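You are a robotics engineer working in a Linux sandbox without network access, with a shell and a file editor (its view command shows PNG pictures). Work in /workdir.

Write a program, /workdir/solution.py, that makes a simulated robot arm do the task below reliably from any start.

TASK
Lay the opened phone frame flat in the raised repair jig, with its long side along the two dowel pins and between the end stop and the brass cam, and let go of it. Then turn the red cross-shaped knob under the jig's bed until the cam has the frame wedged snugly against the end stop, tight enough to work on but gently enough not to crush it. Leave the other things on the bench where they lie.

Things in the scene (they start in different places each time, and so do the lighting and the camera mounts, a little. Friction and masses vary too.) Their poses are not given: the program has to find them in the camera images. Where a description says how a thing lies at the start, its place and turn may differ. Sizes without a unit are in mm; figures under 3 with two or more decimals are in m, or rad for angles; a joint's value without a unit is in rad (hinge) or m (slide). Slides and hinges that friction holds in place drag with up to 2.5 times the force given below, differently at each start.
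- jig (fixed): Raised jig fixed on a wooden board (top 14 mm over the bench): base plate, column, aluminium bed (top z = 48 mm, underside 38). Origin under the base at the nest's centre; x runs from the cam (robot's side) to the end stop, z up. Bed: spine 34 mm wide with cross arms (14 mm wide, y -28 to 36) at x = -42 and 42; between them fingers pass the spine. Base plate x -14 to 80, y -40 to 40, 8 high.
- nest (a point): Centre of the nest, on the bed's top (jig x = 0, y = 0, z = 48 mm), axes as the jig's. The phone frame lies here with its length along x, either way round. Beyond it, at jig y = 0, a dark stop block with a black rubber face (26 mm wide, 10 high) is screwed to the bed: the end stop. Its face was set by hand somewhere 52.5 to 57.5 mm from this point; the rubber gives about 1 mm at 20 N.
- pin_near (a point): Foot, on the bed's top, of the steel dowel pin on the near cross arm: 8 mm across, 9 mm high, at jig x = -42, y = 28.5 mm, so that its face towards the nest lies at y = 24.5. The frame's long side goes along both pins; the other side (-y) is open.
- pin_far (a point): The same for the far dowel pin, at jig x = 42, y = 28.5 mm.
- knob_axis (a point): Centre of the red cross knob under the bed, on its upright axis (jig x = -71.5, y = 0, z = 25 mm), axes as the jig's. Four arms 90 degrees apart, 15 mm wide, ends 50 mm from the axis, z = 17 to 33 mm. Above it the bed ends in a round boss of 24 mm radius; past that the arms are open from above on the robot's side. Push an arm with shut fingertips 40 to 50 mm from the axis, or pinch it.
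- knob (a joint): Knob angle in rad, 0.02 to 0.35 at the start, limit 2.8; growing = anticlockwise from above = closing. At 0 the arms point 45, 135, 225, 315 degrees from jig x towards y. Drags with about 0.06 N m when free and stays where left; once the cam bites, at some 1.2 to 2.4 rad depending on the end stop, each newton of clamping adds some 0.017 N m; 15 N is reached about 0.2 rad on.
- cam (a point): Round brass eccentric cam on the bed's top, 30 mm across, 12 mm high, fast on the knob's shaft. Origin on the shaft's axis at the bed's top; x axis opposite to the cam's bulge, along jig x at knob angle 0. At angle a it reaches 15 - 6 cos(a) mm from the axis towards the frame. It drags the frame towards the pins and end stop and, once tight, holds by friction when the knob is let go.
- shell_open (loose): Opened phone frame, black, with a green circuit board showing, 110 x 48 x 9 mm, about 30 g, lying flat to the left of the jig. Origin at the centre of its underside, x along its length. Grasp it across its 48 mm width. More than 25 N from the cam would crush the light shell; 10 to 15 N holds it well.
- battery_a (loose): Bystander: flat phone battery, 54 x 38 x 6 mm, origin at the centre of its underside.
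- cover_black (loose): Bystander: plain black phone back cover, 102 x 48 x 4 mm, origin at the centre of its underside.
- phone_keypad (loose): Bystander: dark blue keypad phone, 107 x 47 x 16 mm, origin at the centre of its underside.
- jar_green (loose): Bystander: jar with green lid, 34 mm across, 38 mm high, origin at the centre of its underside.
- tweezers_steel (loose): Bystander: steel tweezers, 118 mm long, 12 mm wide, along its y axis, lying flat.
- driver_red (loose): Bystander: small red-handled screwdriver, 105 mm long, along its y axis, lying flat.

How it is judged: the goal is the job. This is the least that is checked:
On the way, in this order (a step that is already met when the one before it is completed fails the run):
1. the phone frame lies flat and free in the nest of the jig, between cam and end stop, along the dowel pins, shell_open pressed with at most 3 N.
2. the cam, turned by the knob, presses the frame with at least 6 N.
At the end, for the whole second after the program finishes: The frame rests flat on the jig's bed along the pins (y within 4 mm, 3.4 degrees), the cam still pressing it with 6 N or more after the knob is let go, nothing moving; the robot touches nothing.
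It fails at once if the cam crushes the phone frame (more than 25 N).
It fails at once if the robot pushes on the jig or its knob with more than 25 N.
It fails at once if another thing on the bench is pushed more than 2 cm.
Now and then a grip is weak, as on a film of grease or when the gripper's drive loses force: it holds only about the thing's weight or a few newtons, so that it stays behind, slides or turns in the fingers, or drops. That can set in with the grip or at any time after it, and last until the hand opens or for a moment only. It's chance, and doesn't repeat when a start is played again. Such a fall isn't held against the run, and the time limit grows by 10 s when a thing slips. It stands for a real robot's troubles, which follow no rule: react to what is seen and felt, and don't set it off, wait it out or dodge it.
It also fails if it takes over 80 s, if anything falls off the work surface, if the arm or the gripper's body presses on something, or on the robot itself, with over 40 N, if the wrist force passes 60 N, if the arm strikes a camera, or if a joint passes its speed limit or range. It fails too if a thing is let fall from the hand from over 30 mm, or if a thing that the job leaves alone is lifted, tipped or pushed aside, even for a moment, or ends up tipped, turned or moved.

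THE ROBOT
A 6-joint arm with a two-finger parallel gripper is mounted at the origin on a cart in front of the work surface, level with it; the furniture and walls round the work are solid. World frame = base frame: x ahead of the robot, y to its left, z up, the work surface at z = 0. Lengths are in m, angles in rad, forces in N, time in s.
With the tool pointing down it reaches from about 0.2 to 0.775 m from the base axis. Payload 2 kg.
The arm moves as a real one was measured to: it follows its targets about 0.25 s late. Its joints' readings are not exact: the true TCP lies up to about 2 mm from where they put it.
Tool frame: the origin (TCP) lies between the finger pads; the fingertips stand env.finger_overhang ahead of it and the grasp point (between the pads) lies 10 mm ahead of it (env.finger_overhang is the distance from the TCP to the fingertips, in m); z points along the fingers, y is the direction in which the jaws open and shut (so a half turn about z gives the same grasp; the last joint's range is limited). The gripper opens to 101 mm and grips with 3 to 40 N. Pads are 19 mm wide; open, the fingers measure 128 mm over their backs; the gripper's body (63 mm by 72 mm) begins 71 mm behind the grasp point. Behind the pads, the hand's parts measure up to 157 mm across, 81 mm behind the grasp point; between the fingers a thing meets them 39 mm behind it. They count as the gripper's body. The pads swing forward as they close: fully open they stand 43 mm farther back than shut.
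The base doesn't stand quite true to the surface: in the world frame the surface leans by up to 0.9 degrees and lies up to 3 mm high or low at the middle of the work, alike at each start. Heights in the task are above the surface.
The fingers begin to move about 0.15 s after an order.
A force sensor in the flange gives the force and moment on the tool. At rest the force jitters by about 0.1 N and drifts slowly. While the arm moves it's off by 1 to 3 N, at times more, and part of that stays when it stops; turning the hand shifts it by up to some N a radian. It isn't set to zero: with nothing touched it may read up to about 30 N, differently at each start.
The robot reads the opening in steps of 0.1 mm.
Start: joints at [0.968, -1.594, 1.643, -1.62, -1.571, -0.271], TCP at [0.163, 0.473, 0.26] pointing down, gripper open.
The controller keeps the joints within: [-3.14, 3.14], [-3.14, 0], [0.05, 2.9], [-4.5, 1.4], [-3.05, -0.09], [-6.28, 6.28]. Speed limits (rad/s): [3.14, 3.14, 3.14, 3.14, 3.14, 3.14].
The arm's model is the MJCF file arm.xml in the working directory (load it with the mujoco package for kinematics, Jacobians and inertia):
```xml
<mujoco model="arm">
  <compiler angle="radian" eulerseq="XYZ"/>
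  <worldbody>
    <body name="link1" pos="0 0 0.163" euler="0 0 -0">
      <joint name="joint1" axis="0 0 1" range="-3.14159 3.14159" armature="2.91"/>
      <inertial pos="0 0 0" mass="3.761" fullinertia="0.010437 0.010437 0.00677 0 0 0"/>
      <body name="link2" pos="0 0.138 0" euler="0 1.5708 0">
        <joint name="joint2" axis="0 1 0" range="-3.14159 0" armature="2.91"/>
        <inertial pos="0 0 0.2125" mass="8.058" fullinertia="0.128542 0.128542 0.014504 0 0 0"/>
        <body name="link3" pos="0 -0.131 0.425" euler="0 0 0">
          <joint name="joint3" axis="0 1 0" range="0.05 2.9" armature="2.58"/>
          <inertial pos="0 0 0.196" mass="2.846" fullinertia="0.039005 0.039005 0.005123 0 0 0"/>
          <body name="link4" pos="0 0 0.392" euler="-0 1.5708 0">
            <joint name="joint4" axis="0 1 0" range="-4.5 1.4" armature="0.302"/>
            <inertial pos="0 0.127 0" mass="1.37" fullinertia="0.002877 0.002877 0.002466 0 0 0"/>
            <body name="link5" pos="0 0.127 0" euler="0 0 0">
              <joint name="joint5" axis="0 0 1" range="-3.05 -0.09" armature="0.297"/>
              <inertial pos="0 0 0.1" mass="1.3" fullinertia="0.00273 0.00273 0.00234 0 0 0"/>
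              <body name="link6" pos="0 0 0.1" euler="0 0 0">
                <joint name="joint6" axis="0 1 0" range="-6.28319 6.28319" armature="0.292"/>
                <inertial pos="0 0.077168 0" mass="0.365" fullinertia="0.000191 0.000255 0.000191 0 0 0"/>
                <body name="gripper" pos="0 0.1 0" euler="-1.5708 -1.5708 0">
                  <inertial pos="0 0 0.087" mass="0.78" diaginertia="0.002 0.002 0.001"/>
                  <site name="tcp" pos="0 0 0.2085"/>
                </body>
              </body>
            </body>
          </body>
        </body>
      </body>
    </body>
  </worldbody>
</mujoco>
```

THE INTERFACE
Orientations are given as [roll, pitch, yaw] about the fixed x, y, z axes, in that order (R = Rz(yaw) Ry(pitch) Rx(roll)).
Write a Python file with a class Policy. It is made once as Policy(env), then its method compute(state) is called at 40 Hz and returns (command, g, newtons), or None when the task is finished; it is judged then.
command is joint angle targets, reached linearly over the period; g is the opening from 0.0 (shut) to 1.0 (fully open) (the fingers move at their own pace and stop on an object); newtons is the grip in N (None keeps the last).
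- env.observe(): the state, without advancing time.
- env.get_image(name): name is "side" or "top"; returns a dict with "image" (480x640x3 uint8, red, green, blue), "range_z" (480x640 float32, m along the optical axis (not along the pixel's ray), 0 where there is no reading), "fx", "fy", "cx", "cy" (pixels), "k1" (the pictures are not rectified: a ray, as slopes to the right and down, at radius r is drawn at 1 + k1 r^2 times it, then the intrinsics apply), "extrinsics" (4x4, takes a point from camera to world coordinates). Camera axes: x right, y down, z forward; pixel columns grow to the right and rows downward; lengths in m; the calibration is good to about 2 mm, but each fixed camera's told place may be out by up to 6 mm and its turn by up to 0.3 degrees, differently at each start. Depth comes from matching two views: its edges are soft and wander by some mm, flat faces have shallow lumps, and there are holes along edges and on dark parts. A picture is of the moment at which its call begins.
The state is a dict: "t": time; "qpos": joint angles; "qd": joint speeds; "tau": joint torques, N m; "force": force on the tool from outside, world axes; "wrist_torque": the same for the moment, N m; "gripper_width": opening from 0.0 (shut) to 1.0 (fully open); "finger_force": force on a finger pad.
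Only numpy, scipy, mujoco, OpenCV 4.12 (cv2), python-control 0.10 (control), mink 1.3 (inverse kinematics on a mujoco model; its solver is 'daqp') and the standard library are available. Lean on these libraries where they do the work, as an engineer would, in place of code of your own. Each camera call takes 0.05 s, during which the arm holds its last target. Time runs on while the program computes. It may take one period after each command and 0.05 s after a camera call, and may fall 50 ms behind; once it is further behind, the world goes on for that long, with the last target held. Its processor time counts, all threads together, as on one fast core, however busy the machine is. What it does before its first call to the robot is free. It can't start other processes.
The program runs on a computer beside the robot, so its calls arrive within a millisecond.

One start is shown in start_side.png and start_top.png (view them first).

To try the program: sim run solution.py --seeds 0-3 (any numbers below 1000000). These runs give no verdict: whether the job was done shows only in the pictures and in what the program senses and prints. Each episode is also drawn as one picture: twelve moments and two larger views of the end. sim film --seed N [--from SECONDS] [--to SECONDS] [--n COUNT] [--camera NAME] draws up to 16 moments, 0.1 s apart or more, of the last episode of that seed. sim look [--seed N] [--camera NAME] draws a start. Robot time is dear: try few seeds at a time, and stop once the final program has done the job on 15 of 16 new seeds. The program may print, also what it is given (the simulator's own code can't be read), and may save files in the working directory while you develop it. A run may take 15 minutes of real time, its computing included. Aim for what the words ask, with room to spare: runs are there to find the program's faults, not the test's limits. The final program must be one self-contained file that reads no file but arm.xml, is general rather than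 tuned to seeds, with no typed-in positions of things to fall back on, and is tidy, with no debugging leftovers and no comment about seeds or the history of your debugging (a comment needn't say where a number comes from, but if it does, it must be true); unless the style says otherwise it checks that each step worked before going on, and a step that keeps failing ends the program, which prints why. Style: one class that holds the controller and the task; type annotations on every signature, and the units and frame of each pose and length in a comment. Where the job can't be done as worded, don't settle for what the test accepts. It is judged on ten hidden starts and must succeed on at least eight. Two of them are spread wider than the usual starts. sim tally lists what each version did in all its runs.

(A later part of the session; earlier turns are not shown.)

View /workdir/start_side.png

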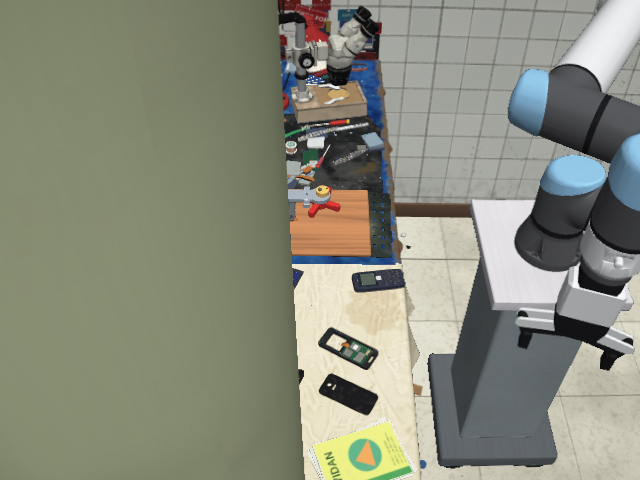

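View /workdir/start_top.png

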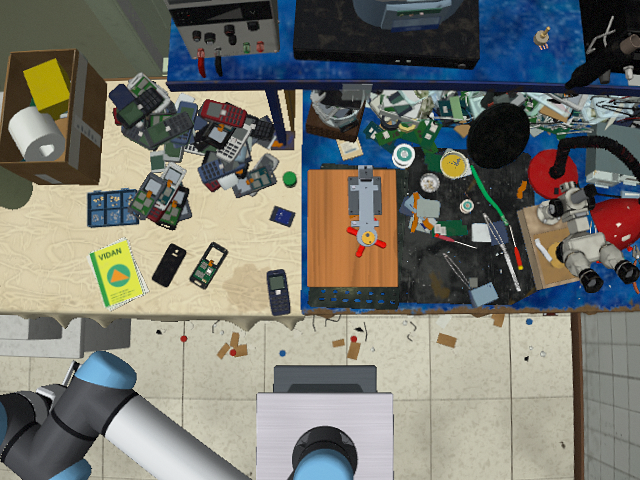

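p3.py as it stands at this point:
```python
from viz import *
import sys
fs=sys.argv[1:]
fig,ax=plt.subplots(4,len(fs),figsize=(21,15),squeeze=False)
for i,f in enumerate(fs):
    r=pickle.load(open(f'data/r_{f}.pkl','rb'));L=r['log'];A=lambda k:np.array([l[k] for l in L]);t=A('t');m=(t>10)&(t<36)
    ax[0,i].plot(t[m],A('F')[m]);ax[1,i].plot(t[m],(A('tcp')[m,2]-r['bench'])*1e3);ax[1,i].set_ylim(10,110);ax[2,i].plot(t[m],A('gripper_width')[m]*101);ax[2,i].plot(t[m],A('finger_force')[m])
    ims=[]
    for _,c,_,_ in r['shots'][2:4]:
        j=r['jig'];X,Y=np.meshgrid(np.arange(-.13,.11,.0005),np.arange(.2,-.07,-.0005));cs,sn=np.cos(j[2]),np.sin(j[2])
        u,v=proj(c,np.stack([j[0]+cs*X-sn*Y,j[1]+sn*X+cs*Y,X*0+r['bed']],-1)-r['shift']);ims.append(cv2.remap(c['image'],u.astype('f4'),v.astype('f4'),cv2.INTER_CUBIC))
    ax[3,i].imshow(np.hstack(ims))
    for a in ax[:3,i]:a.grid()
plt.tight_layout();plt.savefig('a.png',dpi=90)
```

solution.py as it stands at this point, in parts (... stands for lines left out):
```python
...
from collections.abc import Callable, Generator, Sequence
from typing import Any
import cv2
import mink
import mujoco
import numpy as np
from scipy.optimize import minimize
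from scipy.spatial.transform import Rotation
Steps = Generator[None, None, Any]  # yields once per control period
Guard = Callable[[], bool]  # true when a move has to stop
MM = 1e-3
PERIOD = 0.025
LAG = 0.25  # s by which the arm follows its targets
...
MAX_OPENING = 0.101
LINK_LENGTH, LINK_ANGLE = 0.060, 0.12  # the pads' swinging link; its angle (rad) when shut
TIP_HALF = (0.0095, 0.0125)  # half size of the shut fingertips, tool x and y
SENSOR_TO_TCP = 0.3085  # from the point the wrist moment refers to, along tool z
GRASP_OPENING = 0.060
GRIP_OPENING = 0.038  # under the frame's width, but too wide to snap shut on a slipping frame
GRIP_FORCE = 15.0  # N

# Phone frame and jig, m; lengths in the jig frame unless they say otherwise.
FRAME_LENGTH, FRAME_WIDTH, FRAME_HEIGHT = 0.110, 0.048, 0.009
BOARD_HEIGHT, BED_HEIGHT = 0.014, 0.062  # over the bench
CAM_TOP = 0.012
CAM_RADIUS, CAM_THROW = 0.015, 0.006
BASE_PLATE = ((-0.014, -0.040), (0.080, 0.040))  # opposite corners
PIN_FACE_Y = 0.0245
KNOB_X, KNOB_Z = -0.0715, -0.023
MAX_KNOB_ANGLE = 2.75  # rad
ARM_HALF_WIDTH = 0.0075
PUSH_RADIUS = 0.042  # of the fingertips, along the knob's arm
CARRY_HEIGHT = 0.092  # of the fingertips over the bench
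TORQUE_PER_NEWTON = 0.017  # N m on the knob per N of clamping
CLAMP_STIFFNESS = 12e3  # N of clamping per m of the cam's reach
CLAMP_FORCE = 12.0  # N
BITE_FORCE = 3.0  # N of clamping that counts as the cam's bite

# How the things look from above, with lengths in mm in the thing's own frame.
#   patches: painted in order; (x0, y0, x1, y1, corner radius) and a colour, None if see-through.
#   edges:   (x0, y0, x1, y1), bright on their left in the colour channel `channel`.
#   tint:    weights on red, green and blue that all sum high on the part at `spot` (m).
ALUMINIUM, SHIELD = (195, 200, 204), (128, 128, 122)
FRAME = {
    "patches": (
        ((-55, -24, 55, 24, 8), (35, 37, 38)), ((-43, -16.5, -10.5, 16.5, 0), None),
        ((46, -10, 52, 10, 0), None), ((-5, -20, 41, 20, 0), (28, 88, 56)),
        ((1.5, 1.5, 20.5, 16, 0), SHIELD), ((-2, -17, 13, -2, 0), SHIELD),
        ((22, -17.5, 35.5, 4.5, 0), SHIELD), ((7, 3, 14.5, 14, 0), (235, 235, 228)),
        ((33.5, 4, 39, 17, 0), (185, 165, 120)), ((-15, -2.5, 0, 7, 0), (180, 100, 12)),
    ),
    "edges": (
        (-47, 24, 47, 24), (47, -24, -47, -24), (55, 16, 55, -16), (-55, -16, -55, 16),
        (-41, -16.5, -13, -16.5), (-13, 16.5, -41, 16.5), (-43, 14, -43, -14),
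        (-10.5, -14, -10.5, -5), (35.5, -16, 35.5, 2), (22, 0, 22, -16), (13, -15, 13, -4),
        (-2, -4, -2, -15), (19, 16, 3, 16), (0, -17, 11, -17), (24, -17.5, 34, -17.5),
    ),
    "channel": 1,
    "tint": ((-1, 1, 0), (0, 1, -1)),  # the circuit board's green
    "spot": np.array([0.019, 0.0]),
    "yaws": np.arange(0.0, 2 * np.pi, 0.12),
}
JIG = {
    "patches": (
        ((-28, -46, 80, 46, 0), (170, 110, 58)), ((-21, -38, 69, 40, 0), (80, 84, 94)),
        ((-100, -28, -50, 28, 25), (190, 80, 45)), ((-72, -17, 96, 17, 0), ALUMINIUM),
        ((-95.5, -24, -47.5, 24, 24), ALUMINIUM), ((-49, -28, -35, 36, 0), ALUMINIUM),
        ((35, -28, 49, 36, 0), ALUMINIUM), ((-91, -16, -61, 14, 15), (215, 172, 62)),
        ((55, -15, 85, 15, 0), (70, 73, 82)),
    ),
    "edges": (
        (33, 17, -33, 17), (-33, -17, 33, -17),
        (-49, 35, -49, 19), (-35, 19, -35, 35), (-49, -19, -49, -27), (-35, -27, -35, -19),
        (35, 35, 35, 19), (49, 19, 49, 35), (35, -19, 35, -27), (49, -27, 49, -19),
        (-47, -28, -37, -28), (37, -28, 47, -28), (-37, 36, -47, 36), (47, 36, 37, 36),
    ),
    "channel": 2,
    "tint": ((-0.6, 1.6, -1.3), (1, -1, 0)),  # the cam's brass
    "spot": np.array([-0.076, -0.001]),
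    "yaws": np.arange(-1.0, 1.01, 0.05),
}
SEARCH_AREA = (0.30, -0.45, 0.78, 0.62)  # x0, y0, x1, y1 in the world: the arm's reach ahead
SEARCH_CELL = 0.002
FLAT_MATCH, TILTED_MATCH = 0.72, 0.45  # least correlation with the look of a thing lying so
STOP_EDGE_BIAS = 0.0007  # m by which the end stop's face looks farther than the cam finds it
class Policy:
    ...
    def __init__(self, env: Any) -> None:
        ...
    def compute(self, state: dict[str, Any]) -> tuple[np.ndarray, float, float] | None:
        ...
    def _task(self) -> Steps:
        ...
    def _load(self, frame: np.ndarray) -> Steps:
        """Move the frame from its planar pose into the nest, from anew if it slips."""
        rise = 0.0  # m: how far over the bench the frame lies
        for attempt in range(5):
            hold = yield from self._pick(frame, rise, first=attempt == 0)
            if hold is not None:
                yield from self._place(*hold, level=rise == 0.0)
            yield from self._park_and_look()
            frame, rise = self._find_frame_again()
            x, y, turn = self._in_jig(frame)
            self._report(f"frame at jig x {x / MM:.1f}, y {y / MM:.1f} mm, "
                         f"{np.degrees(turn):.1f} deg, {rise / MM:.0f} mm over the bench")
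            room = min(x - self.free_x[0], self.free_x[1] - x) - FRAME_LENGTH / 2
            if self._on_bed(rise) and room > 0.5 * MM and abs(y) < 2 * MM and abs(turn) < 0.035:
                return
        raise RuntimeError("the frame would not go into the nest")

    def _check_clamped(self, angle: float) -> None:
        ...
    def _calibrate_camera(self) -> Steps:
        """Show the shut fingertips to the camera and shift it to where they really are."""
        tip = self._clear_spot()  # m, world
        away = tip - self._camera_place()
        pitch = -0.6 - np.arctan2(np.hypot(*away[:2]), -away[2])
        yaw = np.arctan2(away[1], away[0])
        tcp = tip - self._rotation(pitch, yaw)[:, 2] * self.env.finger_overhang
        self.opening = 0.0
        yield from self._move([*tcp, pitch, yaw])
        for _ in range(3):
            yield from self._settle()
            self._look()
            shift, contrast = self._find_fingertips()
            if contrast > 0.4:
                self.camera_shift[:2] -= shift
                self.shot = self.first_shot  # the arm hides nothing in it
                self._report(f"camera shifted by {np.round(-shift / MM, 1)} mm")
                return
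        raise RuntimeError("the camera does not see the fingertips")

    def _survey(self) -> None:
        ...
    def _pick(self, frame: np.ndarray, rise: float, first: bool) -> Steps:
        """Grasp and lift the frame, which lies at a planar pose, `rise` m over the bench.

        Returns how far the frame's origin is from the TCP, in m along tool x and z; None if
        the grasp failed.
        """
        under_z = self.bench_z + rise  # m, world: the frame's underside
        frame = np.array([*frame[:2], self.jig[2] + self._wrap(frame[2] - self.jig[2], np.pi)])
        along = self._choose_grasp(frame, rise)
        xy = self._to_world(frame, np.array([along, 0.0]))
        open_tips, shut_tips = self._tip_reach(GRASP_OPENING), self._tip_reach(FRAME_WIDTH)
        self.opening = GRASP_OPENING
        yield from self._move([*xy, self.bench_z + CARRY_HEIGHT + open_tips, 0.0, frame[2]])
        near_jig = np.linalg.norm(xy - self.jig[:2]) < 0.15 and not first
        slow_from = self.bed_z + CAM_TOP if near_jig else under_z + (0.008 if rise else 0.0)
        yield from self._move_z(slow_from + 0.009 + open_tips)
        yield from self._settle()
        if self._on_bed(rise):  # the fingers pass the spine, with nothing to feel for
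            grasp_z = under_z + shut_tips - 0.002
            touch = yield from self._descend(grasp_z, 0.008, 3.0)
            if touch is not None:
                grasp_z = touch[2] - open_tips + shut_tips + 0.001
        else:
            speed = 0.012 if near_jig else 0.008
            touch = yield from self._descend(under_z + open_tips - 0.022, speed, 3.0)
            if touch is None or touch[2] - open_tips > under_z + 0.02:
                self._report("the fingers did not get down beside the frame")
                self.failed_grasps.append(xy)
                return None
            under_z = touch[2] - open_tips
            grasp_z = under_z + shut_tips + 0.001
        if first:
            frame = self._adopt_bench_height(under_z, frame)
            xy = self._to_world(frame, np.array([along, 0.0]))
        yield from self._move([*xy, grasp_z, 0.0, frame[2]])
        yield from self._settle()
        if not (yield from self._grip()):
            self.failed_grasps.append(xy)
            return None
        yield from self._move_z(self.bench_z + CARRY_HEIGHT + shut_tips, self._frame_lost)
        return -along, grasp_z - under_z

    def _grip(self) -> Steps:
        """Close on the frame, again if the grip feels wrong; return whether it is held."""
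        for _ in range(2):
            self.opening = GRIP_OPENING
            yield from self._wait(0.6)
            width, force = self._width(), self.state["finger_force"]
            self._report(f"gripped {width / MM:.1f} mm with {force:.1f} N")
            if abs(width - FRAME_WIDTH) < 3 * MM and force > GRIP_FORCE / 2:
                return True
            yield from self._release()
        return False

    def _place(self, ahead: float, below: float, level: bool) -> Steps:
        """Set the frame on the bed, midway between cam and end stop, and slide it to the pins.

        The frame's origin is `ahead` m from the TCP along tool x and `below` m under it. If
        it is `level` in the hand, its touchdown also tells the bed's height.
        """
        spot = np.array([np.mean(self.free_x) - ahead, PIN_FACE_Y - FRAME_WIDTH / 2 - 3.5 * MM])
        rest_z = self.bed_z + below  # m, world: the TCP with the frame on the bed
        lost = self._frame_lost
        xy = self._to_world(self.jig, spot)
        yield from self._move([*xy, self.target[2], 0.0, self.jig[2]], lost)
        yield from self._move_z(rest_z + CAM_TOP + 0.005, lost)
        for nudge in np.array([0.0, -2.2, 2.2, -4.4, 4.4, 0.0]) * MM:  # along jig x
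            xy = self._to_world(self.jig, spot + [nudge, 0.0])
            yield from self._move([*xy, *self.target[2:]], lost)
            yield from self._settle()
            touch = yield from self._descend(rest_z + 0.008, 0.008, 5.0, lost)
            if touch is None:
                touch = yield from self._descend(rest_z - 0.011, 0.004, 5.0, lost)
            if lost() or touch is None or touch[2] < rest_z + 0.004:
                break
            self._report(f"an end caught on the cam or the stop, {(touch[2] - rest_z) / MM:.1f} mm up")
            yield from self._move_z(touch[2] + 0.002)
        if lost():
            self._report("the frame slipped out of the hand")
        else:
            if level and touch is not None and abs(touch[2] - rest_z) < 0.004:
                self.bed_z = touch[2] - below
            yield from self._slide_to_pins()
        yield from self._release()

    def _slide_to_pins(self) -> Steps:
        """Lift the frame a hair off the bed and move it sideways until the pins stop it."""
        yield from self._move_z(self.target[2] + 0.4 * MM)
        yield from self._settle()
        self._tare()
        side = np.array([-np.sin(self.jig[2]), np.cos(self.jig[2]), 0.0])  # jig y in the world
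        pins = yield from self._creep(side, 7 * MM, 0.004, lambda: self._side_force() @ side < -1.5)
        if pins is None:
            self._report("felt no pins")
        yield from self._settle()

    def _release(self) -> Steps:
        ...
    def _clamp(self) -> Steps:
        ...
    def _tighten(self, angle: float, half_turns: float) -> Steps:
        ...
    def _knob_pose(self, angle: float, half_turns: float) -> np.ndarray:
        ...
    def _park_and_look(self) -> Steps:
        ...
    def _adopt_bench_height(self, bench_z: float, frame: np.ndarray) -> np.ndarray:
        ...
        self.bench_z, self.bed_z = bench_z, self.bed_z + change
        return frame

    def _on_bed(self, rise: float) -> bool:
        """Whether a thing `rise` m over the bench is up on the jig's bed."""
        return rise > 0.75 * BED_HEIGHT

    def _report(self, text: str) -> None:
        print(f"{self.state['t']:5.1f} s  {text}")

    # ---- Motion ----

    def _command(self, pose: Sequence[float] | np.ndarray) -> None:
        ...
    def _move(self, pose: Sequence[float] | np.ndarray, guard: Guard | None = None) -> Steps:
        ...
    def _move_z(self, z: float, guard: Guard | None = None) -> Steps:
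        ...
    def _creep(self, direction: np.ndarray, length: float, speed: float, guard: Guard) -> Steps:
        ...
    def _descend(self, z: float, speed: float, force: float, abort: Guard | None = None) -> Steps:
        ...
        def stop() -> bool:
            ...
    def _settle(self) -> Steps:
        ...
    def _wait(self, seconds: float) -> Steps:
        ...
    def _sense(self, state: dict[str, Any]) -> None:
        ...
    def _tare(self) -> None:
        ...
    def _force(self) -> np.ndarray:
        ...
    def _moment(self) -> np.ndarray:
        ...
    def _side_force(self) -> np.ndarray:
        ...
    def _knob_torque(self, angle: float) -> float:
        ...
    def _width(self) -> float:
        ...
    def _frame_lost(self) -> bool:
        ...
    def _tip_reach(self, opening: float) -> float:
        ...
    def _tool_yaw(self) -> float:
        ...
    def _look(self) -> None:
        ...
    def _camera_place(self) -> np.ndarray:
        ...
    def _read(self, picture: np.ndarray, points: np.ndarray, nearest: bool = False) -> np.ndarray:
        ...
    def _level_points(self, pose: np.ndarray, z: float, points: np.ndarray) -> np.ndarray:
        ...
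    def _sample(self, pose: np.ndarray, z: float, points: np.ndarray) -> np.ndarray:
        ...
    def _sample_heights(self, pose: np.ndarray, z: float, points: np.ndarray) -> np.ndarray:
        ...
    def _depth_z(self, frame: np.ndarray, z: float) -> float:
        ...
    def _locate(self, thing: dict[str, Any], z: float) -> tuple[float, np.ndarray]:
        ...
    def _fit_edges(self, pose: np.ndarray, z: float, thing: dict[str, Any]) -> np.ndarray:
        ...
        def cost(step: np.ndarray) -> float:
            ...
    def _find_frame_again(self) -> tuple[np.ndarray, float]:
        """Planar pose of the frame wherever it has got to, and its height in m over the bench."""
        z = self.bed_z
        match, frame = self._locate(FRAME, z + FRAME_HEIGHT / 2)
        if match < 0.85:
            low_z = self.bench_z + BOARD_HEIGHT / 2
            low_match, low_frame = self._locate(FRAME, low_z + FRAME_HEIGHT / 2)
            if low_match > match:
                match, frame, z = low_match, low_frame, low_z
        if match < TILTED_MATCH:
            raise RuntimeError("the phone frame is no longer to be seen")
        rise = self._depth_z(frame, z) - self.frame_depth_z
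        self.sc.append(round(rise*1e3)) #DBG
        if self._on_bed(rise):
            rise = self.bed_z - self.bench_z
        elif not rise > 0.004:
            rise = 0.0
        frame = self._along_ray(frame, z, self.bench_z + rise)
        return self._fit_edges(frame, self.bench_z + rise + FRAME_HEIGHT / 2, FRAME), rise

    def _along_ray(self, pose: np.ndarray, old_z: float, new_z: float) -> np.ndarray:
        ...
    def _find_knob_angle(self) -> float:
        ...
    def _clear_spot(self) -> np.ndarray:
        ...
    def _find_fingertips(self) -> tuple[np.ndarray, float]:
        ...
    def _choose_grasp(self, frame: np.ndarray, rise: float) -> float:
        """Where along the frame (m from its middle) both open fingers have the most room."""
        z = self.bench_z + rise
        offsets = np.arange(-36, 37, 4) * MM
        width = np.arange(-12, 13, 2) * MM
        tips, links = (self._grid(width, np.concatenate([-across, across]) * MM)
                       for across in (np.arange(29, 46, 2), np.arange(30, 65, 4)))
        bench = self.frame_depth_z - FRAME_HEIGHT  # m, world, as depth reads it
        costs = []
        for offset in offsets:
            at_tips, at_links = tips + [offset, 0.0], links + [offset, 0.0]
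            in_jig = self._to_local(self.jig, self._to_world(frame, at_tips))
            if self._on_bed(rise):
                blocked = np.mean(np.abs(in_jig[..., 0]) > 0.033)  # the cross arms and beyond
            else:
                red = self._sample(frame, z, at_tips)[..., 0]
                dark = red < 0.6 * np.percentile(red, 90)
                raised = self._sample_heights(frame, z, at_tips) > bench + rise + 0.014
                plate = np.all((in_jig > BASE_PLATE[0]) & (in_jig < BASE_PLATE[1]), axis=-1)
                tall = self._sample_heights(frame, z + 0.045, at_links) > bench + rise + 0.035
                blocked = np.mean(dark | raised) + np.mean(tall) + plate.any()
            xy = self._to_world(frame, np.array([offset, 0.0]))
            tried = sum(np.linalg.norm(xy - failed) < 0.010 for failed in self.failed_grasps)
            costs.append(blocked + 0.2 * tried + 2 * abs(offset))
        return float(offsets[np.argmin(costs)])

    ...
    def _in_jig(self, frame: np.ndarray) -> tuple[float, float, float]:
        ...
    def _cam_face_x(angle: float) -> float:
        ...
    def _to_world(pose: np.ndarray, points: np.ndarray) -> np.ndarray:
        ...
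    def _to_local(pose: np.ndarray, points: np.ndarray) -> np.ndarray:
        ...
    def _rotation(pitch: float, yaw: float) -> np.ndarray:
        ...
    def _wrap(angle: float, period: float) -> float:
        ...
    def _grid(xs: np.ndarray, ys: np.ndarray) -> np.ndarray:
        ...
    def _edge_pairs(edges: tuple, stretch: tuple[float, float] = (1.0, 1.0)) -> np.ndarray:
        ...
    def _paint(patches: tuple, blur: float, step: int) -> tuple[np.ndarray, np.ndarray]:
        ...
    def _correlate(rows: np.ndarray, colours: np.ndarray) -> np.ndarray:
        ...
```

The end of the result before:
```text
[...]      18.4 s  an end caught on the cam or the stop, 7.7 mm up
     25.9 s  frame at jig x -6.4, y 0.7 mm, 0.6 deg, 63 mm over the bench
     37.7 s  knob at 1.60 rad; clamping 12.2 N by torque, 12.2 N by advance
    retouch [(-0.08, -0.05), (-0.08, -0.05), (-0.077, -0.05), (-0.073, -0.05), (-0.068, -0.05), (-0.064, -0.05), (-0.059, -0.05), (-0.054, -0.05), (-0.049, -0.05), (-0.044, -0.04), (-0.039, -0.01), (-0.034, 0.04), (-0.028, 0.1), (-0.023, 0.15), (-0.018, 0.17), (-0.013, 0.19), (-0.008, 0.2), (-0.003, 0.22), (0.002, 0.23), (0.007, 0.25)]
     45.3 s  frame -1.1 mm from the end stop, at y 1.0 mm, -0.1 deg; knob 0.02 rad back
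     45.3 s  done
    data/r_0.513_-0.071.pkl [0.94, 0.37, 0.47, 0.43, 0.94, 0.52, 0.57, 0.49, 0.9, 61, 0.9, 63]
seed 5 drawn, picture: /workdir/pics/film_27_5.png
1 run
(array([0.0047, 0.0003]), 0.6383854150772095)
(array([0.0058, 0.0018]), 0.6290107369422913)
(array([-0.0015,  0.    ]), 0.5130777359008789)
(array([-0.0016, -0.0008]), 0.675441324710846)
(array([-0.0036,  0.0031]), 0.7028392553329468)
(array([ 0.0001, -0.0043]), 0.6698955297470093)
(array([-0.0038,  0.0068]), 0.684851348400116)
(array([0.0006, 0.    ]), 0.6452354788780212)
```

```bash
cd /workdir; cat > ed.py <<'E'
s=open('solution.py').read()
def rep(a,b):
    global s
    assert s.count(a)==1,a
    s=s.replace(a,b)
rep("CLAMP_FORCE = 12.0","CLAMP_FORCE = 12.5")
rep("contrast > 0.4","contrast > 0.3")
rep('''        for attempt in range(5):
            hold = yield from self._pick(frame, rise, first=attempt == 0)
            if hold is not None:
''','''        for attempt in range(6):
            if attempt > 0 and self._beside_jig(frame, rise):
                yield from self._drag_clear(frame, rise)
            elif hold := (yield from self._pick(frame, rise, first=attempt == 0)):
''')
rep('''    def _grip(self)''','''    def _drag_clear(self, frame: np.ndarray, rise: float) -> Steps:
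        """Draw the frame (planar pose, `rise` m over the bench) from the jig with a fingertip."""
        _, y, _ = self._in_jig(frame)
        away = np.sign(y) * np.array([-np.sin(self.jig[2]), np.cos(self.jig[2]), 0.0])
        tips = self.env.finger_overhang
        top_z = self.bench_z + rise + FRAME_HEIGHT + tips  # m, world: the TCP with the tips on it
        self.opening = 0.0
        yield from self._move([*frame[:2], self.target[2], 0.0, self.jig[2] + np.pi / 2])
        yield from self._move_z(top_z + 0.015 if abs(y) > 0.055 else self.bed_z + 0.02 + tips)
        yield from self._settle()
        touch = yield from self._descend(top_z - 0.015, 0.008, 3.0)
        if touch is None or touch[2] > top_z + 0.012:
            self._report("the fingertips did not get onto the frame")
            return
        yield from self._move_z(touch[2])
        yield from self._settle()
        step = 0.02 * PERIOD  # m
        for _ in range(int((ROOM_FROM_JIG + 0.015 - abs(y)) / step)):
            press = np.clip(4.0 - self._force()[2], -10.0, 4.0) * 0.005 * MM  # holds about 4 N
            self._command([*(self.target[:3] + step * away - [0.0, 0.0, press]), *self.target[3:]])
            yield
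        yield from self._settle()

    def _grip(self)''')
rep('''    def _report(''','''    def _beside_jig(self, frame: np.ndarray, rise: float) -> bool:
        """Whether the frame (planar pose, `rise` m over the bench) is too near the jig to grasp."""
        x, y, _ = self._in_jig(frame)
        return not self._on_bed(rise) and abs(x) < 0.13 and abs(y) < ROOM_FROM_JIG

    def _report(''')
rep("TORQUE_PER_NEWTON =","ROOM_FROM_JIG = 0.09  # jig y from which on the open hand can get down round the frame\nTORQUE_PER_NEWTON =")
rep("BASE_PLATE = ((-0.014, -0.040), (0.080, 0.040))  # opposite corners\n","")
rep("                plate = np.all((in_jig > BASE_PLATE[0]) & (in_jig < BASE_PLATE[1]), axis=-1)\n","")
rep(" + plate.any()","")
rep('''            in_jig = self._to_local(self.jig, self._to_world(frame, at_tips))
            if self._on_bed(rise):
''','''            if self._on_bed(rise):
                in_jig = self._to_local(self.jig, self._to_world(frame, at_tips))
''')
open('solution.py','w').write(s)
E
python ed.py; sed -i '/def _tighten/,$d' inj.txt
mk(){ (cat solution.py tail.txt; echo "SC=$2"; cat inj.txt) > $1.py; }
mk dB "(0.0,.075,0.2)"; mk dC "(-.006,.007,-.12)"
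sim run dB.py --seeds 1; sim run dC.py --seeds 2
```

```text
seed 1: ran (61.11 s, 0.71 s of it while the program computed)
  peaks (forces smoothed over 0.04 s; joint_speed as a share of its limit): {'wrist_N': 19.67, 'joint_speed': 0.66}
  printed:
      2.2 s  camera shifted by [ 3.8 -6.8] mm
      2.2 s  jig at [ 0.555 -0.115  0.179], end stop at 53.6 mm
      8.2 s  gripped 47.3 mm with 14.6 N
     15.8 s  frame at jig x -15.7, y 74.6 mm, 7.7 deg, 14 mm over the bench
     25.2 s  frame at jig x -16.6, y 96.6 mm, 5.0 deg, 18 mm over the bench
     34.5 s  gripped 47.2 mm with 14.9 N
     44.0 s  frame at jig x -4.3, y 0.4 mm, 0.2 deg, 62 mm over the bench
     56.7 s  knob at 1.80 rad; clamping 12.6 N by torque, 12.7 N by advance
     59.6 s  frame -1.2 mm from the end stop, at y 0.7 mm, -0.0 deg; knob -0.01 rad back
     59.6 s  done
    data/r_0.556_-0.115.pkl [0.88, 0.46, 0.38, 0.41, 0.94, 0.52, 0.36, 0.55, 0.87, 14, 0.85, 18, 0.93, 61, 0.93, 60]
seed 1 drawn, picture: /workdir/pics/film_28_1.png
1 run
seed 2: stopped at 80.00 s: out of time (80.0 s, 0.52 s of it while the program computed)
  peaks (forces smoothed over 0.04 s; joint_speed as a share of its limit): {'wrist_N': 13.29, 'joint_speed': 0.54}
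  printed:
      2.3 s  camera shifted by [-5.8 -1.8] mm
      2.3 s  jig at [ 0.554 -0.043 -0.161], end stop at 55.7 mm
      8.2 s  gripped 47.2 mm with 15.1 N
     15.9 s  frame at jig x -4.9, y 6.7 mm, -6.6 deg, 62 mm over the bench
     21.4 s  gripped 47.5 mm with 13.9 N
     29.2 s  felt no pins
     32.0 s  frame at jig x -3.5, y 3.8 mm, -0.0 deg, 62 mm over the bench
     37.5 s  gripped 47.4 mm with 13.9 N
     44.9 s  felt no pins
     47.5 s  frame at jig x -3.4, y 4.0 mm, -0.0 deg, 62 mm over the bench
     53.0 s  gripped 47.4 mm with 13.8 N
     60.4 s  felt no pins
     63.0 s  frame at jig x -3.4, y 3.9 mm, 0.0 deg, 62 mm over the bench
     68.5 s  gripped 47.4 mm with 13.8 N
     76.0 s  felt no pins
     78.6 s  frame at jig x -3.4, y 3.9 mm, -0.0 deg, 62 mm over the bench
seed 2 drawn, picture: /workdir/pics/film_29_2.png
1 run
```

```bash
cd /workdir; sed -i 's/        if r is None:/        if r is None or st["t"]>STOP:\n            r=None/; s/^_P=Policy/_P=Policy;STOP=79/' tail.txt
(cat solution.py tail.txt; echo "SC=(-.006,.007,-.12);STOP=33"; cat inj.txt) > dC.py; sim run dC.py --seeds 2 | tail -8; python p3.py 0.555_-0.043; sim film --seed 2 --from 15 --to 32 --n 6
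```

View /workdir/a.png

```text
      9.0 s  gripped 47.2 mm with 15.1 N
     16.7 s  frame at jig x -4.9, y 6.7 mm, -6.7 deg, 62 mm over the bench
     22.4 s  gripped 47.5 mm with 13.9 N
     30.1 s  felt no pins
     33.0 s  frame at jig x -3.5, y 3.8 mm, 0.1 deg, 62 mm over the bench
    data/r_0.555_-0.043.pkl [0.91, 0.44, 0.37, 0.31, 0.92, 0.4, 0.56, 0.48, 0.95, 65, 0.95, 67]
seed 2 drawn, picture: /workdir/pics/film_30_2.png
1 run
picture: /workdir/pics/part_1_2.png
```

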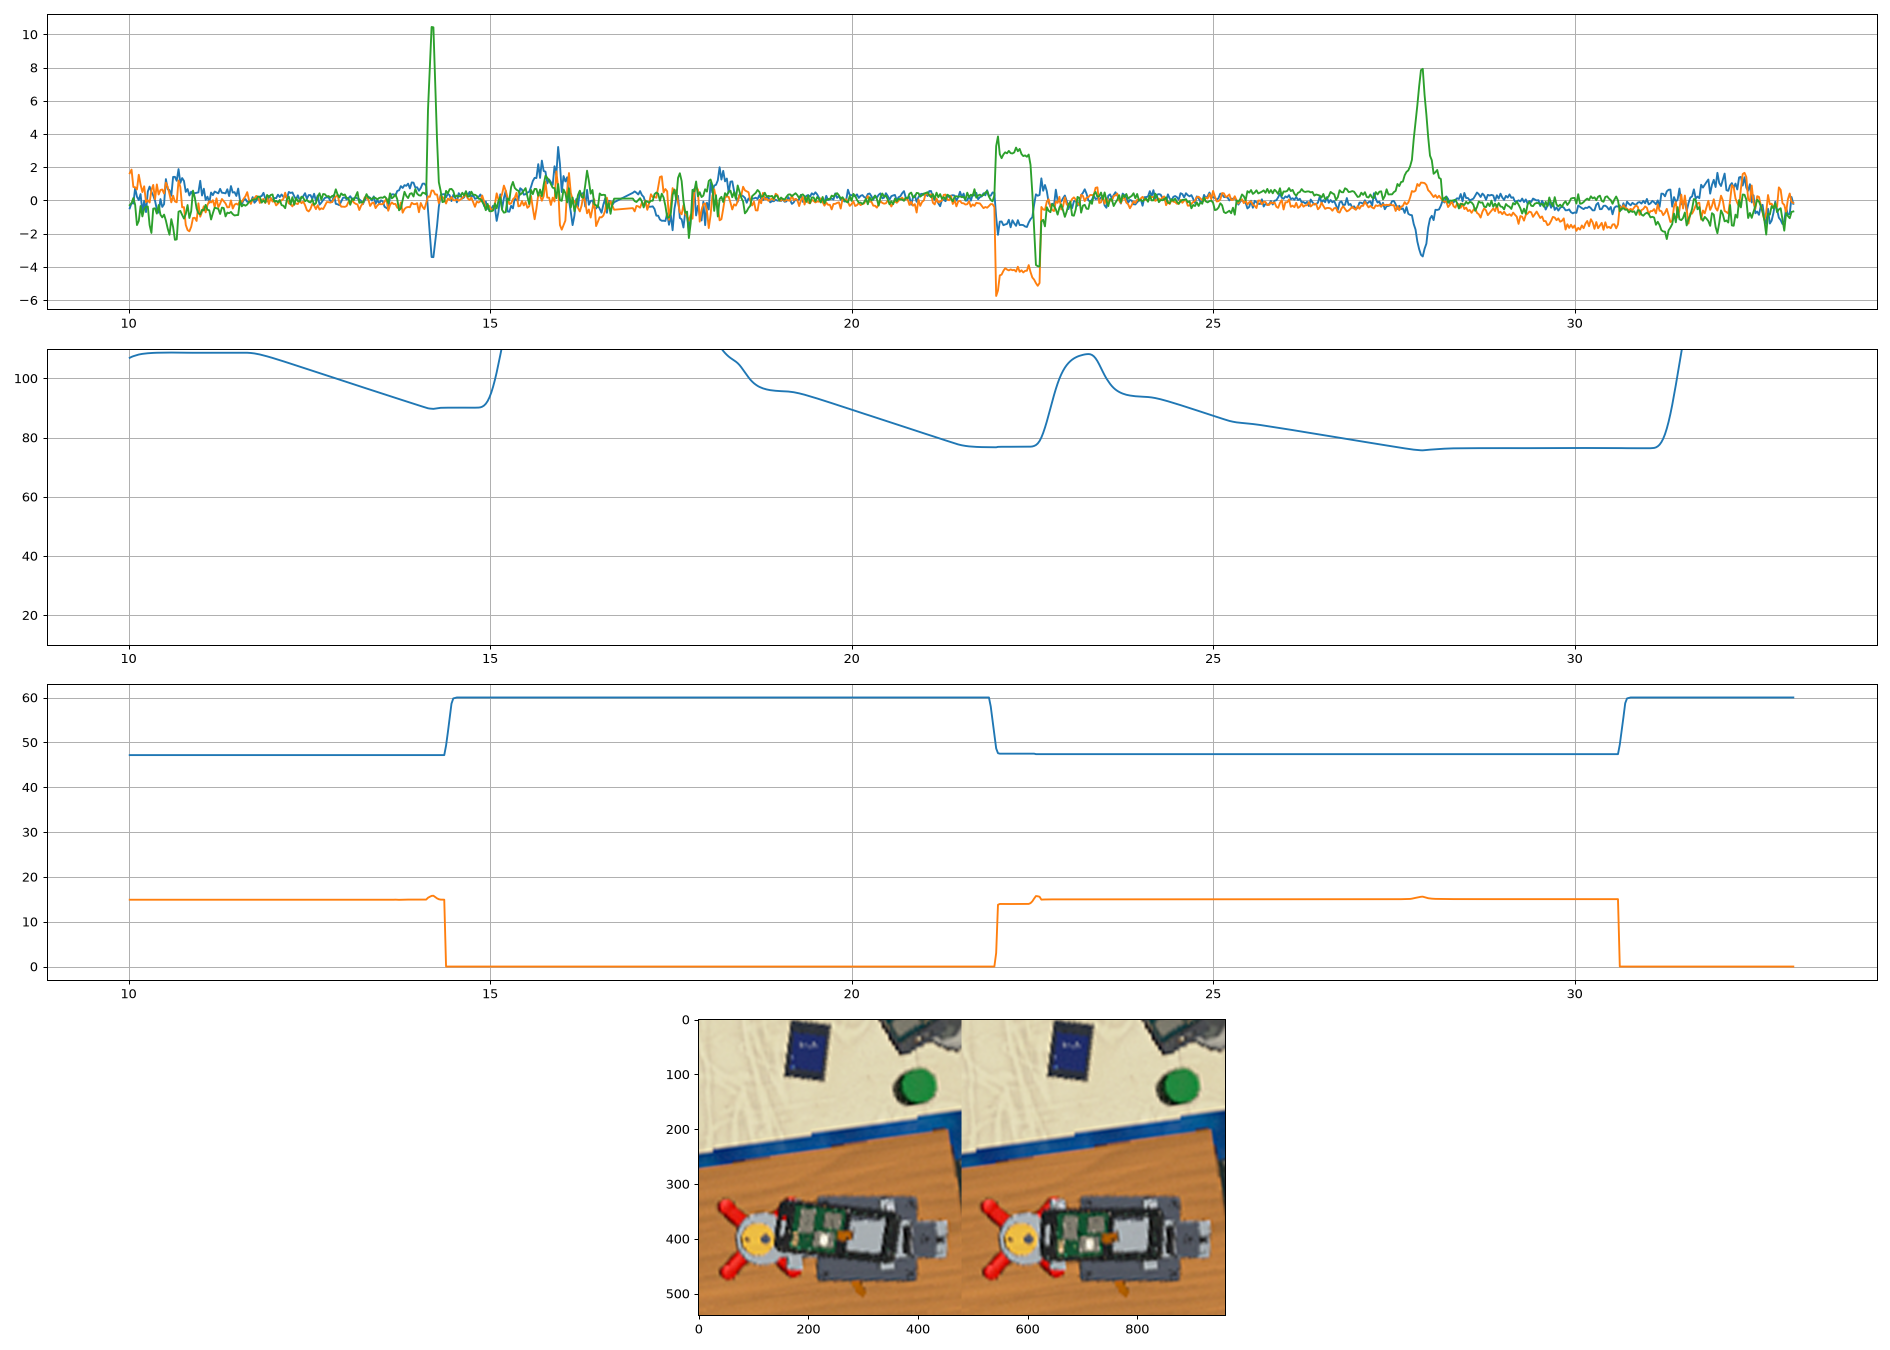

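```bash
cd /workdir; cat > ed.py <<'E'
s=open('solution.py').read()
def rep(a,b):
    global s
    assert s.count(a)==1,a
    s=s.replace(a,b)
rep("offsets = np.arange(-36, 37, 4) * MM","offsets = np.arange(-16, 17, 4) * MM  # any more, and a finger would meet a cross arm")
rep("np.linalg.norm(xy - failed) < 0.010","np.linalg.norm(xy - failed) < 0.006")
rep('''            yield from self._slide_to_pins()
''','''            if not (level and (yield from self._slide_to_pins())):
                yield from self._move([*xy, *self.target[2:]])
                if (yield from self._regrip_on_bed()):
                    yield from self._slide_to_pins()
''')
rep('''    def _slide_to_pins(self) -> Steps:
        """Lift the frame a hair off the bed and move it sideways until the pins stop it."""''','''    def _regrip_on_bed(self) -> Steps:
        """Let a frame that may be askew in the hand lie flat; return whether it is held again."""
        yield from self._settle()
        yield from self._release()
        yield from self._descend(self.bed_z + self._tip_reach(FRAME_WIDTH), 0.008, 3.0)
        return (yield from self._grip())

    def _slide_to_pins(self) -> Steps:
        """Lift the frame a hair off the bed and move it sideways; return if the pins stop it."""''')
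rep('''            self._report("felt no pins")
        yield from self._settle()
''','''            self._report("felt no pins")
        yield from self._settle()
        return pins is not None
''')
open('solution.py','w').write(s)
E
python ed.py; (cat solution.py tail.txt; echo "SC=(-.006,.007,-.12)"; cat inj.txt) > dC.py; sim run dC.py --seeds 2; sed -i '/#DBG/d' solution.py; sed -n 88,440p solution.py; awk 'length>100' solution.py
```

```text
seed 2: ran (51.63 s, 1.43 s of it while the program computed)
  peaks (forces smoothed over 0.04 s; joint_speed as a share of its limit): {'wrist_N': 13.29, 'joint_speed': 0.54}
  printed:
      2.3 s  camera shifted by [-5.8 -1.8] mm
      2.3 s  jig at [ 0.554 -0.043 -0.161], end stop at 55.7 mm
      8.8 s  gripped 47.2 mm with 15.1 N
     16.6 s  frame at jig x -4.9, y 6.8 mm, -6.5 deg, 62 mm over the bench
     22.3 s  gripped 47.5 mm with 13.9 N
     29.0 s  gripped 47.3 mm with 15.2 N
     33.1 s  frame at jig x -4.8, y -0.1 mm, 0.1 deg, 62 mm over the bench
     47.3 s  knob at 2.05 rad; clamping 12.2 N by torque, 12.8 N by advance
     50.2 s  frame -0.3 mm from the end stop, at y 0.4 mm, -0.3 deg; knob -0.01 rad back
     50.2 s  done
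    data/r_0.555_-0.043.pkl [0.91, 0.44, 0.37, 0.31, 0.92, 0.4, 0.56, 0.48, 0.95, 68, 0.94, 60, 0.95, 60]
seed 2 drawn, picture: /workdir/pics/film_31_2.png
1 run
    ),
    "edges": (
        (33, 17, -33, 17), (-33, -17, 33, -17),
        (-49, 35, -49, 19), (-35, 19, -35, 35), (-49, -19, -49, -27), (-35, -27, -35, -19),
        (35, 35, 35, 19), (49, 19, 49, 35), (35, -19, 35, -27), (49, -27, 49, -19),
        (-47, -28, -37, -28), (37, -28, 47, -28), (-37, 36, -47, 36), (47, 36, 37, 36),
    ),
    "channel": 2,
    "tint": ((-0.6, 1.6, -1.3), (1, -1, 0)),  # the cam's brass
    "spot": np.array([-0.076, -0.001]),
    "yaws": np.arange(-1.0, 1.01, 0.05),
}
SEARCH_AREA = (0.30, -0.45, 0.78, 0.62)  # x0, y0, x1, y1 in the world: the arm's reach ahead
SEARCH_CELL = 0.002
FLAT_MATCH, TILTED_MATCH = 0.72, 0.45  # least correlation with the look of a thing lying so
STOP_EDGE_BIAS = 0.0007  # m by which the end stop's face looks farther than the cam finds it


class Policy:
    """Controller and task. The task is a generator that sets targets and yields each period."""

    def __init__(self, env: Any) -> None:
        self.env = env
        self.model = mujoco.MjModel.from_xml_path("arm.xml")
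        self.measured = mink.Configuration(self.model)
        self.commanded = mink.Configuration(self.model)
        self.ik_task = mink.FrameTask("tcp", "site", position_cost=1.0, orientation_cost=0.3)
        self.ik_limits = [mink.ConfigurationLimit(self.model)]
        self._sense(env.observe())
        self.commanded.update(self.state["qpos"])
        yaw = np.arctan2(self.tool_axes[1, 0], self.tool_axes[0, 0])
        self.target = np.array([*self.tcp, 0.0, yaw])  # hand pose
        self.opening = MAX_OPENING  # m
        self.zero_force = np.zeros(3)  # N, tool axes
        self.zero_moment = np.zeros(3)  # N m, tool axes
        self.shot: dict[str, Any] = {}  # the latest top picture with its calibration
        self.first_shot: dict[str, Any] = {}  # the one of the untouched scene
        self.frame_start: np.ndarray | None = None  # planar pose, once it has been found
        self.camera_shift = np.zeros(3)  # m, world: correction to the camera's told place
        self.bench_z = 0.0  # m, world: the bench's top where the frame started
        self.bed_z = BED_HEIGHT  # m, world: the bed's top
        self.frame_depth_z = 0.0  # m, world: the frame's top on the bench, as depth reads it
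        self.jig = np.zeros(3)  # planar pose
        self.free_x = (0.0, 0.0)  # m, jig x: the faces of the open cam and of the end stop
        self.failed_grasps: list[np.ndarray] = []  # m, world xy: where the fingers had no luck
        self.steps = self._task()

    def compute(self, state: dict[str, Any]) -> tuple[np.ndarray, float, float] | None:
        """Advance the task by one period; return joint targets, opening and grip force."""
        self._sense(state)
        try:
            next(self.steps)
        except StopIteration:
            return None
        except RuntimeError as error:
            print(f"Stopped at {state['t']:.1f} s: {error}")
            return None
        return self.commanded.q, self.opening / MAX_OPENING, GRIP_FORCE

    # ---- The task ----

    def _task(self) -> Steps:
        """Find the things, load the jig, clamp the frame and check the result."""
        self._look()
        self.first_shot = self.shot
        yield from self._calibrate_camera()
        self._survey()
        yield from self._load(self.frame_start)
        angle = yield from self._clamp()
        yield from self._park_and_look()
        self._check_clamped(angle)
        self._report("done")

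    def _load(self, frame: np.ndarray) -> Steps:
        """Move the frame from its planar pose into the nest, from anew if it slips."""
        rise = 0.0  # m: how far over the bench the frame lies
        for attempt in range(6):
            if attempt > 0 and self._beside_jig(frame, rise):
                yield from self._drag_clear(frame, rise)
            elif hold := (yield from self._pick(frame, rise, first=attempt == 0)):
                yield from self._place(*hold, level=rise == 0.0)
            yield from self._park_and_look()
            frame, rise = self._find_frame_again()
            x, y, turn = self._in_jig(frame)
            self._report(f"frame at jig x {x / MM:.1f}, y {y / MM:.1f} mm, "
                         f"{np.degrees(turn):.1f} deg, {rise / MM:.0f} mm over the bench")
            room = min(x - self.free_x[0], self.free_x[1] - x) - FRAME_LENGTH / 2
            if self._on_bed(rise) and room > 0.5 * MM and abs(y) < 2 * MM and abs(turn) < 0.035:
                return
        raise RuntimeError("the frame would not go into the nest")

    def _check_clamped(self, angle: float) -> None:
        """Check in the picture that the frame is home and the knob still at `angle`."""
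        frame, rise = self._find_frame_again()
        x, y, turn = self._in_jig(frame)
        gap = self.free_x[1] - FRAME_LENGTH / 2 - x  # m, from the frame to the end stop
        slack = self._wrap(angle - self._find_knob_angle(), np.pi / 2)
        self._report(f"frame {gap / MM:.1f} mm from the end stop, at y {y / MM:.1f} mm, "
                     f"{np.degrees(turn):.1f} deg; knob {slack:.2f} rad back")
        if not self._on_bed(rise) or abs(gap) > 2 * MM or abs(y) > 3 * MM or abs(turn) > 0.05:
            raise RuntimeError("the frame does not lie against the pins and the end stop")
        if abs(slack) > 0.12:
            raise RuntimeError("the knob did not stay where it was left")

    def _calibrate_camera(self) -> Steps:
        """Show the shut fingertips to the camera and shift it to where they really are."""
        tip = self._clear_spot()  # m, world
        away = tip - self._camera_place()
        pitch = -0.6 - np.arctan2(np.hypot(*away[:2]), -away[2])
        yaw = np.arctan2(away[1], away[0])
        tcp = tip - self._rotation(pitch, yaw)[:, 2] * self.env.finger_overhang
        self.opening = 0.0
        yield from self._move([*tcp, pitch, yaw])
        for _ in range(3):
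            yield from self._settle()
            self._look()
            shift, contrast = self._find_fingertips()
            if contrast > 0.3:
                self.camera_shift[:2] -= shift
                self.shot = self.first_shot  # the arm hides nothing in it
                self._report(f"camera shifted by {np.round(-shift / MM, 1)} mm")
                return
        raise RuntimeError("the camera does not see the fingertips")

    def _survey(self) -> None:
        """Find the jig, the free length between its cam and end stop, and the frame."""
        match, self.jig = self._locate(JIG, self.bed_z)
        if match < FLAT_MATCH:
            raise RuntimeError("the jig is not to be seen")
        xs = np.arange(49, 61, 0.1) * MM
        strip = self._grid(xs, np.arange(-9, 10) * MM)
        profile = self._sample(self.jig, self.bed_z, strip)[..., 2].mean(axis=0)
        stop_x = xs[np.argmax(profile < (profile.max() + profile.min()) / 2)] - STOP_EDGE_BIAS
        self.free_x = (self._cam_face_x(self._find_knob_angle()), stop_x)
        self._report(f"jig at {np.round(self.jig, 3)}, end stop at {stop_x / MM:.1f} mm")

        match, frame = self._locate(FRAME, self.bench_z + FRAME_HEIGHT / 2)
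        if match < FLAT_MATCH:
            raise RuntimeError("the phone frame is not to be seen")
        self.frame_start = frame
        self.frame_depth_z = self._depth_z(frame, self.bench_z)

    def _pick(self, frame: np.ndarray, rise: float, first: bool) -> Steps:
        """Grasp and lift the frame, which lies at a planar pose, `rise` m over the bench.

        Returns how far the frame's origin is from the TCP, in m along tool x and z; None if
        the grasp failed.
        """
        under_z = self.bench_z + rise  # m, world: the frame's underside
        frame = np.array([*frame[:2], self.jig[2] + self._wrap(frame[2] - self.jig[2], np.pi)])
        along = self._choose_grasp(frame, rise)
        xy = self._to_world(frame, np.array([along, 0.0]))
        open_tips, shut_tips = self._tip_reach(GRASP_OPENING), self._tip_reach(FRAME_WIDTH)
        self.opening = GRASP_OPENING
        yield from self._move([*xy, self.bench_z + CARRY_HEIGHT + open_tips, 0.0, frame[2]])
        near_jig = np.linalg.norm(xy - self.jig[:2]) < 0.15 and not first
        slow_from = self.bed_z + CAM_TOP if near_jig else under_z + (0.008 if rise else 0.0)
        yield from self._move_z(slow_from + 0.009 + open_tips)
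        yield from self._settle()
        if self._on_bed(rise):  # the fingers pass the spine, with nothing to feel for
            grasp_z = under_z + shut_tips - 0.002
            touch = yield from self._descend(grasp_z, 0.008, 3.0)
            if touch is not None:
                grasp_z = touch[2] - open_tips + shut_tips + 0.001
        else:
            speed = 0.012 if near_jig else 0.008
            touch = yield from self._descend(under_z + open_tips - 0.022, speed, 3.0)
            if touch is None or touch[2] - open_tips > under_z + 0.02:
                self._report("the fingers did not get down beside the frame")
                self.failed_grasps.append(xy)
                return None
            under_z = touch[2] - open_tips
            grasp_z = under_z + shut_tips + 0.001
        if first:
            frame = self._adopt_bench_height(under_z, frame)
            xy = self._to_world(frame, np.array([along, 0.0]))
        yield from self._move([*xy, grasp_z, 0.0, frame[2]])
        yield from self._settle()
        if not (yield from self._grip()):
            self.failed_grasps.append(xy)
            return None
        yield from self._move_z(self.bench_z + CARRY_HEIGHT + shut_tips, self._frame_lost)
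        return -along, grasp_z - under_z

    def _drag_clear(self, frame: np.ndarray, rise: float) -> Steps:
        """Draw the frame (planar pose, `rise` m over the bench) from the jig with a fingertip."""
        _, y, _ = self._in_jig(frame)
        away = np.sign(y) * np.array([-np.sin(self.jig[2]), np.cos(self.jig[2]), 0.0])
        tips = self.env.finger_overhang
        top_z = self.bench_z + rise + FRAME_HEIGHT + tips  # m, world: the TCP with the tips on it
        self.opening = 0.0
        yield from self._move([*frame[:2], self.target[2], 0.0, self.jig[2] + np.pi / 2])
        yield from self._move_z(top_z + 0.015 if abs(y) > 0.055 else self.bed_z + 0.02 + tips)
        yield from self._settle()
        touch = yield from self._descend(top_z - 0.015, 0.008, 3.0)
        if touch is None or touch[2] > top_z + 0.012:
            self._report("the fingertips did not get onto the frame")
            return
        yield from self._move_z(touch[2])
        yield from self._settle()
        step = 0.02 * PERIOD  # m
        for _ in range(int((ROOM_FROM_JIG + 0.015 - abs(y)) / step)):
            press = np.clip(4.0 - self._force()[2], -10.0, 4.0) * 0.005 * MM  # holds about 4 N
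            self._command([*(self.target[:3] + step * away - [0.0, 0.0, press]), *self.target[3:]])
            yield
        yield from self._settle()

    def _grip(self) -> Steps:
        """Close on the frame, again if the grip feels wrong; return whether it is held."""
        for _ in range(2):
            self.opening = GRIP_OPENING
            yield from self._wait(0.6)
            width, force = self._width(), self.state["finger_force"]
            self._report(f"gripped {width / MM:.1f} mm with {force:.1f} N")
            if abs(width - FRAME_WIDTH) < 3 * MM and force > GRIP_FORCE / 2:
                return True
            yield from self._release()
        return False

    def _place(self, ahead: float, below: float, level: bool) -> Steps:
        """Set the frame on the bed, midway between cam and end stop, and slide it to the pins.

        The frame's origin is `ahead` m from the TCP along tool x and `below` m under it. If
        it is `level` in the hand, its touchdown also tells the bed's height.
        """
        spot = np.array([np.mean(self.free_x) - ahead, PIN_FACE_Y - FRAME_WIDTH / 2 - 3.5 * MM])
        rest_z = self.bed_z + below  # m, world: the TCP with the frame on the bed
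        lost = self._frame_lost
        xy = self._to_world(self.jig, spot)
        yield from self._move([*xy, self.target[2], 0.0, self.jig[2]], lost)
        yield from self._move_z(rest_z + CAM_TOP + 0.005, lost)
        for nudge in np.array([0.0, -2.2, 2.2, -4.4, 4.4, 0.0]) * MM:  # along jig x
            xy = self._to_world(self.jig, spot + [nudge, 0.0])
            yield from self._move([*xy, *self.target[2:]], lost)
            yield from self._settle()
            touch = yield from self._descend(rest_z + 0.008, 0.008, 5.0, lost)
            if touch is None:
                touch = yield from self._descend(rest_z - 0.011, 0.004, 5.0, lost)
            if lost() or touch is None or touch[2] < rest_z + 0.004:
                break
            self._report(f"an end caught on the cam or the stop, {(touch[2] - rest_z) / MM:.1f} mm up")
            yield from self._move_z(touch[2] + 0.002)
        if lost():
            self._report("the frame slipped out of the hand")
        else:
            if level and touch is not None and abs(touch[2] - rest_z) < 0.004:
                self.bed_z = touch[2] - below
            if not (level and (yield from self._slide_to_pins())):
                yield from self._move([*xy, *self.target[2:]])
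                if (yield from self._regrip_on_bed()):
                    yield from self._slide_to_pins()
        yield from self._release()

    def _regrip_on_bed(self) -> Steps:
        """Let a frame that may be askew in the hand lie flat; return whether it is held again."""
        yield from self._settle()
        yield from self._release()
        yield from self._descend(self.bed_z + self._tip_reach(FRAME_WIDTH), 0.008, 3.0)
        return (yield from self._grip())

    def _slide_to_pins(self) -> Steps:
        """Lift the frame a hair off the bed and move it sideways; return if the pins stop it."""
        yield from self._move_z(self.target[2] + 0.4 * MM)
        yield from self._settle()
        self._tare()
        side = np.array([-np.sin(self.jig[2]), np.cos(self.jig[2]), 0.0])  # jig y in the world
        pins = yield from self._creep(side, 7 * MM, 0.004, lambda: self._side_force() @ side < -1.5)
        if pins is None:
            self._report("felt no pins")
        yield from self._settle()
        return pins is not None

    def _release(self) -> Steps:
        """Open the fingers just enough to clear the frame."""
        self.opening = GRASP_OPENING
        yield from self._wait(0.5)

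    def _clamp(self) -> Steps:
        """Push one arm of the knob round until the frame is tight; return the knob's angle."""
        angle = self._find_knob_angle() - 0.15  # rad: knob angle that the fingertips stand for
        half_turns = np.round((self.target[4] - self._knob_pose(angle, 0.0)[4]) / np.pi) * np.pi
        pose = self._knob_pose(angle, half_turns)
        self.opening = 0.0
        yield from self._move([*pose[:2], self.target[2], *pose[3:]])
        yield from self._move_z(pose[2] + 0.022)
        yield from self._settle()
        if (yield from self._descend(pose[2], 0.011, 3.0)) is not None:
            yield from self._move_z(pose[2] + 0.06)
            raise RuntimeError("the fingertips found no room beside the knob's arm")
        yield from self._settle()
        self._tare()
        reached = yield from self._tighten(angle, half_turns)
        self._command(self._knob_pose(reached - 0.02, half_turns))
        yield from self._wait(0.2)
        yield from self._move(self._knob_pose(reached - 0.12, half_turns))
        yield from self._settle()
        squeeze = self._cam_face_x(reached) + FRAME_LENGTH - self.free_x[1]
        if reached > MAX_KNOB_ANGLE - 0.05 or squeeze < -0.5 * MM:
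            yield from self._park_and_look()
            raise RuntimeError("the cam did not bite on the frame where it should")
        return reached

    def _tighten(self, angle: float, half_turns: float) -> Steps:
        """Turn on from knob angle `angle` to the clamping force; return the angle reached.

        The force is the mean of two estimates: by the rise of the push over the free knob's
        drag, which depends on friction, and by the cam's advance since it bit, which doesn't.
        """
        pushing_from = angle + 0.25  # rad: by here the fingertips surely touch the arm
        history = np.zeros((0, 2))  # knob angle (rad) and torque (N m)
        torque = drag = speed = by_torque = by_advance = 0.0  # N m, N m, rad/s, N, N
        reached = bite = angle  # rad
        while reached < MAX_KNOB_ANGLE - 0.03:
            wanted = 0.07 if by_torque > BITE_FORCE else 0.5 if pushing_from < angle < 1.0 else 0.2
            speed = min(wanted, speed + 1.5 * PERIOD)
            angle += speed * PERIOD
            self._command(self._knob_pose(angle, half_turns))
            yield
            reached = angle + self._wrap(self._tool_yaw() - self.target[4], np.pi)
            torque += 0.5 * (self._knob_torque(reached) - torque)
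            history = np.vstack([history, [reached, torque]])
            if by_torque < BITE_FORCE:  # the sensor's zero wanders as the hand turns: follow it
                free = history[history[:, 0] > max(pushing_from, reached - 0.3)]
                drag = np.median(free[:, 1]) if len(free) > 10 else 0.17
                bite = reached
            by_torque = (torque - drag) / TORQUE_PER_NEWTON
            advance = self._cam_face_x(reached) - self._cam_face_x(bite)
            by_advance = BITE_FORCE + CLAMP_STIFFNESS * advance
            if (by_torque + by_advance) / 2 > CLAMP_FORCE and by_torque > 0.6 * CLAMP_FORCE:
                break
        self._report(f"knob at {reached:.2f} rad; clamping {by_torque:.1f} N by torque, "
                     f"{by_advance:.1f} N by advance")
        return reached

    def _knob_pose(self, angle: float, half_turns: float) -> np.ndarray:
        """Hand pose that puts the back of a shut finger against the knob's second arm."""
        axis = self._to_world(self.jig, np.array([KNOB_X, 0.0]))
        heading = self.jig[2] + 0.75 * np.pi + angle
        behind = np.array([PUSH_RADIUS, -ARM_HALF_WIDTH - TIP_HALF[1]])  # m, the arm's frame
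        xy = self._to_world(np.array([*axis, heading]), behind)
        z = self.bed_z + KNOB_Z - 0.008 + self.env.finger_overhang
        return np.array([*xy, z, 0.0, heading + half_turns])

    def _park_and_look(self) -> Steps:
        """Rise, draw back under the camera, where the arm hides nothing, and take a picture."""
        z = self.bench_z + CARRY_HEIGHT + 0.02 + self.env.finger_overhang
        yield from self._move_z(max(z, self.target[2]))
        xy = self._camera_place()[:2] - [0.04, 0.0]
        yield from self._move([*xy, *self.target[2:]])
        yield from self._wait(0.2)
        self._look()

    def _adopt_bench_height(self, bench_z: float, frame: np.ndarray) -> np.ndarray:
            self._report(f"an end caught on the cam or the stop, {(touch[2] - rest_z) / MM:.1f} mm up")
        rings = np.arange(32, 45)[:, None, None] * MM * np.stack([np.cos(angles), np.sin(angles)], -1)
        red = np.clip((colours[..., 0] - 2 * colours[..., 1]) / (colours[..., 0] + 1), 0, 0.3).mean(0)
            tries = shift + np.pad(self._grid(span, span).reshape(-1, 1, 2), ((0, 0), (0, 0), (0, 1)))
```

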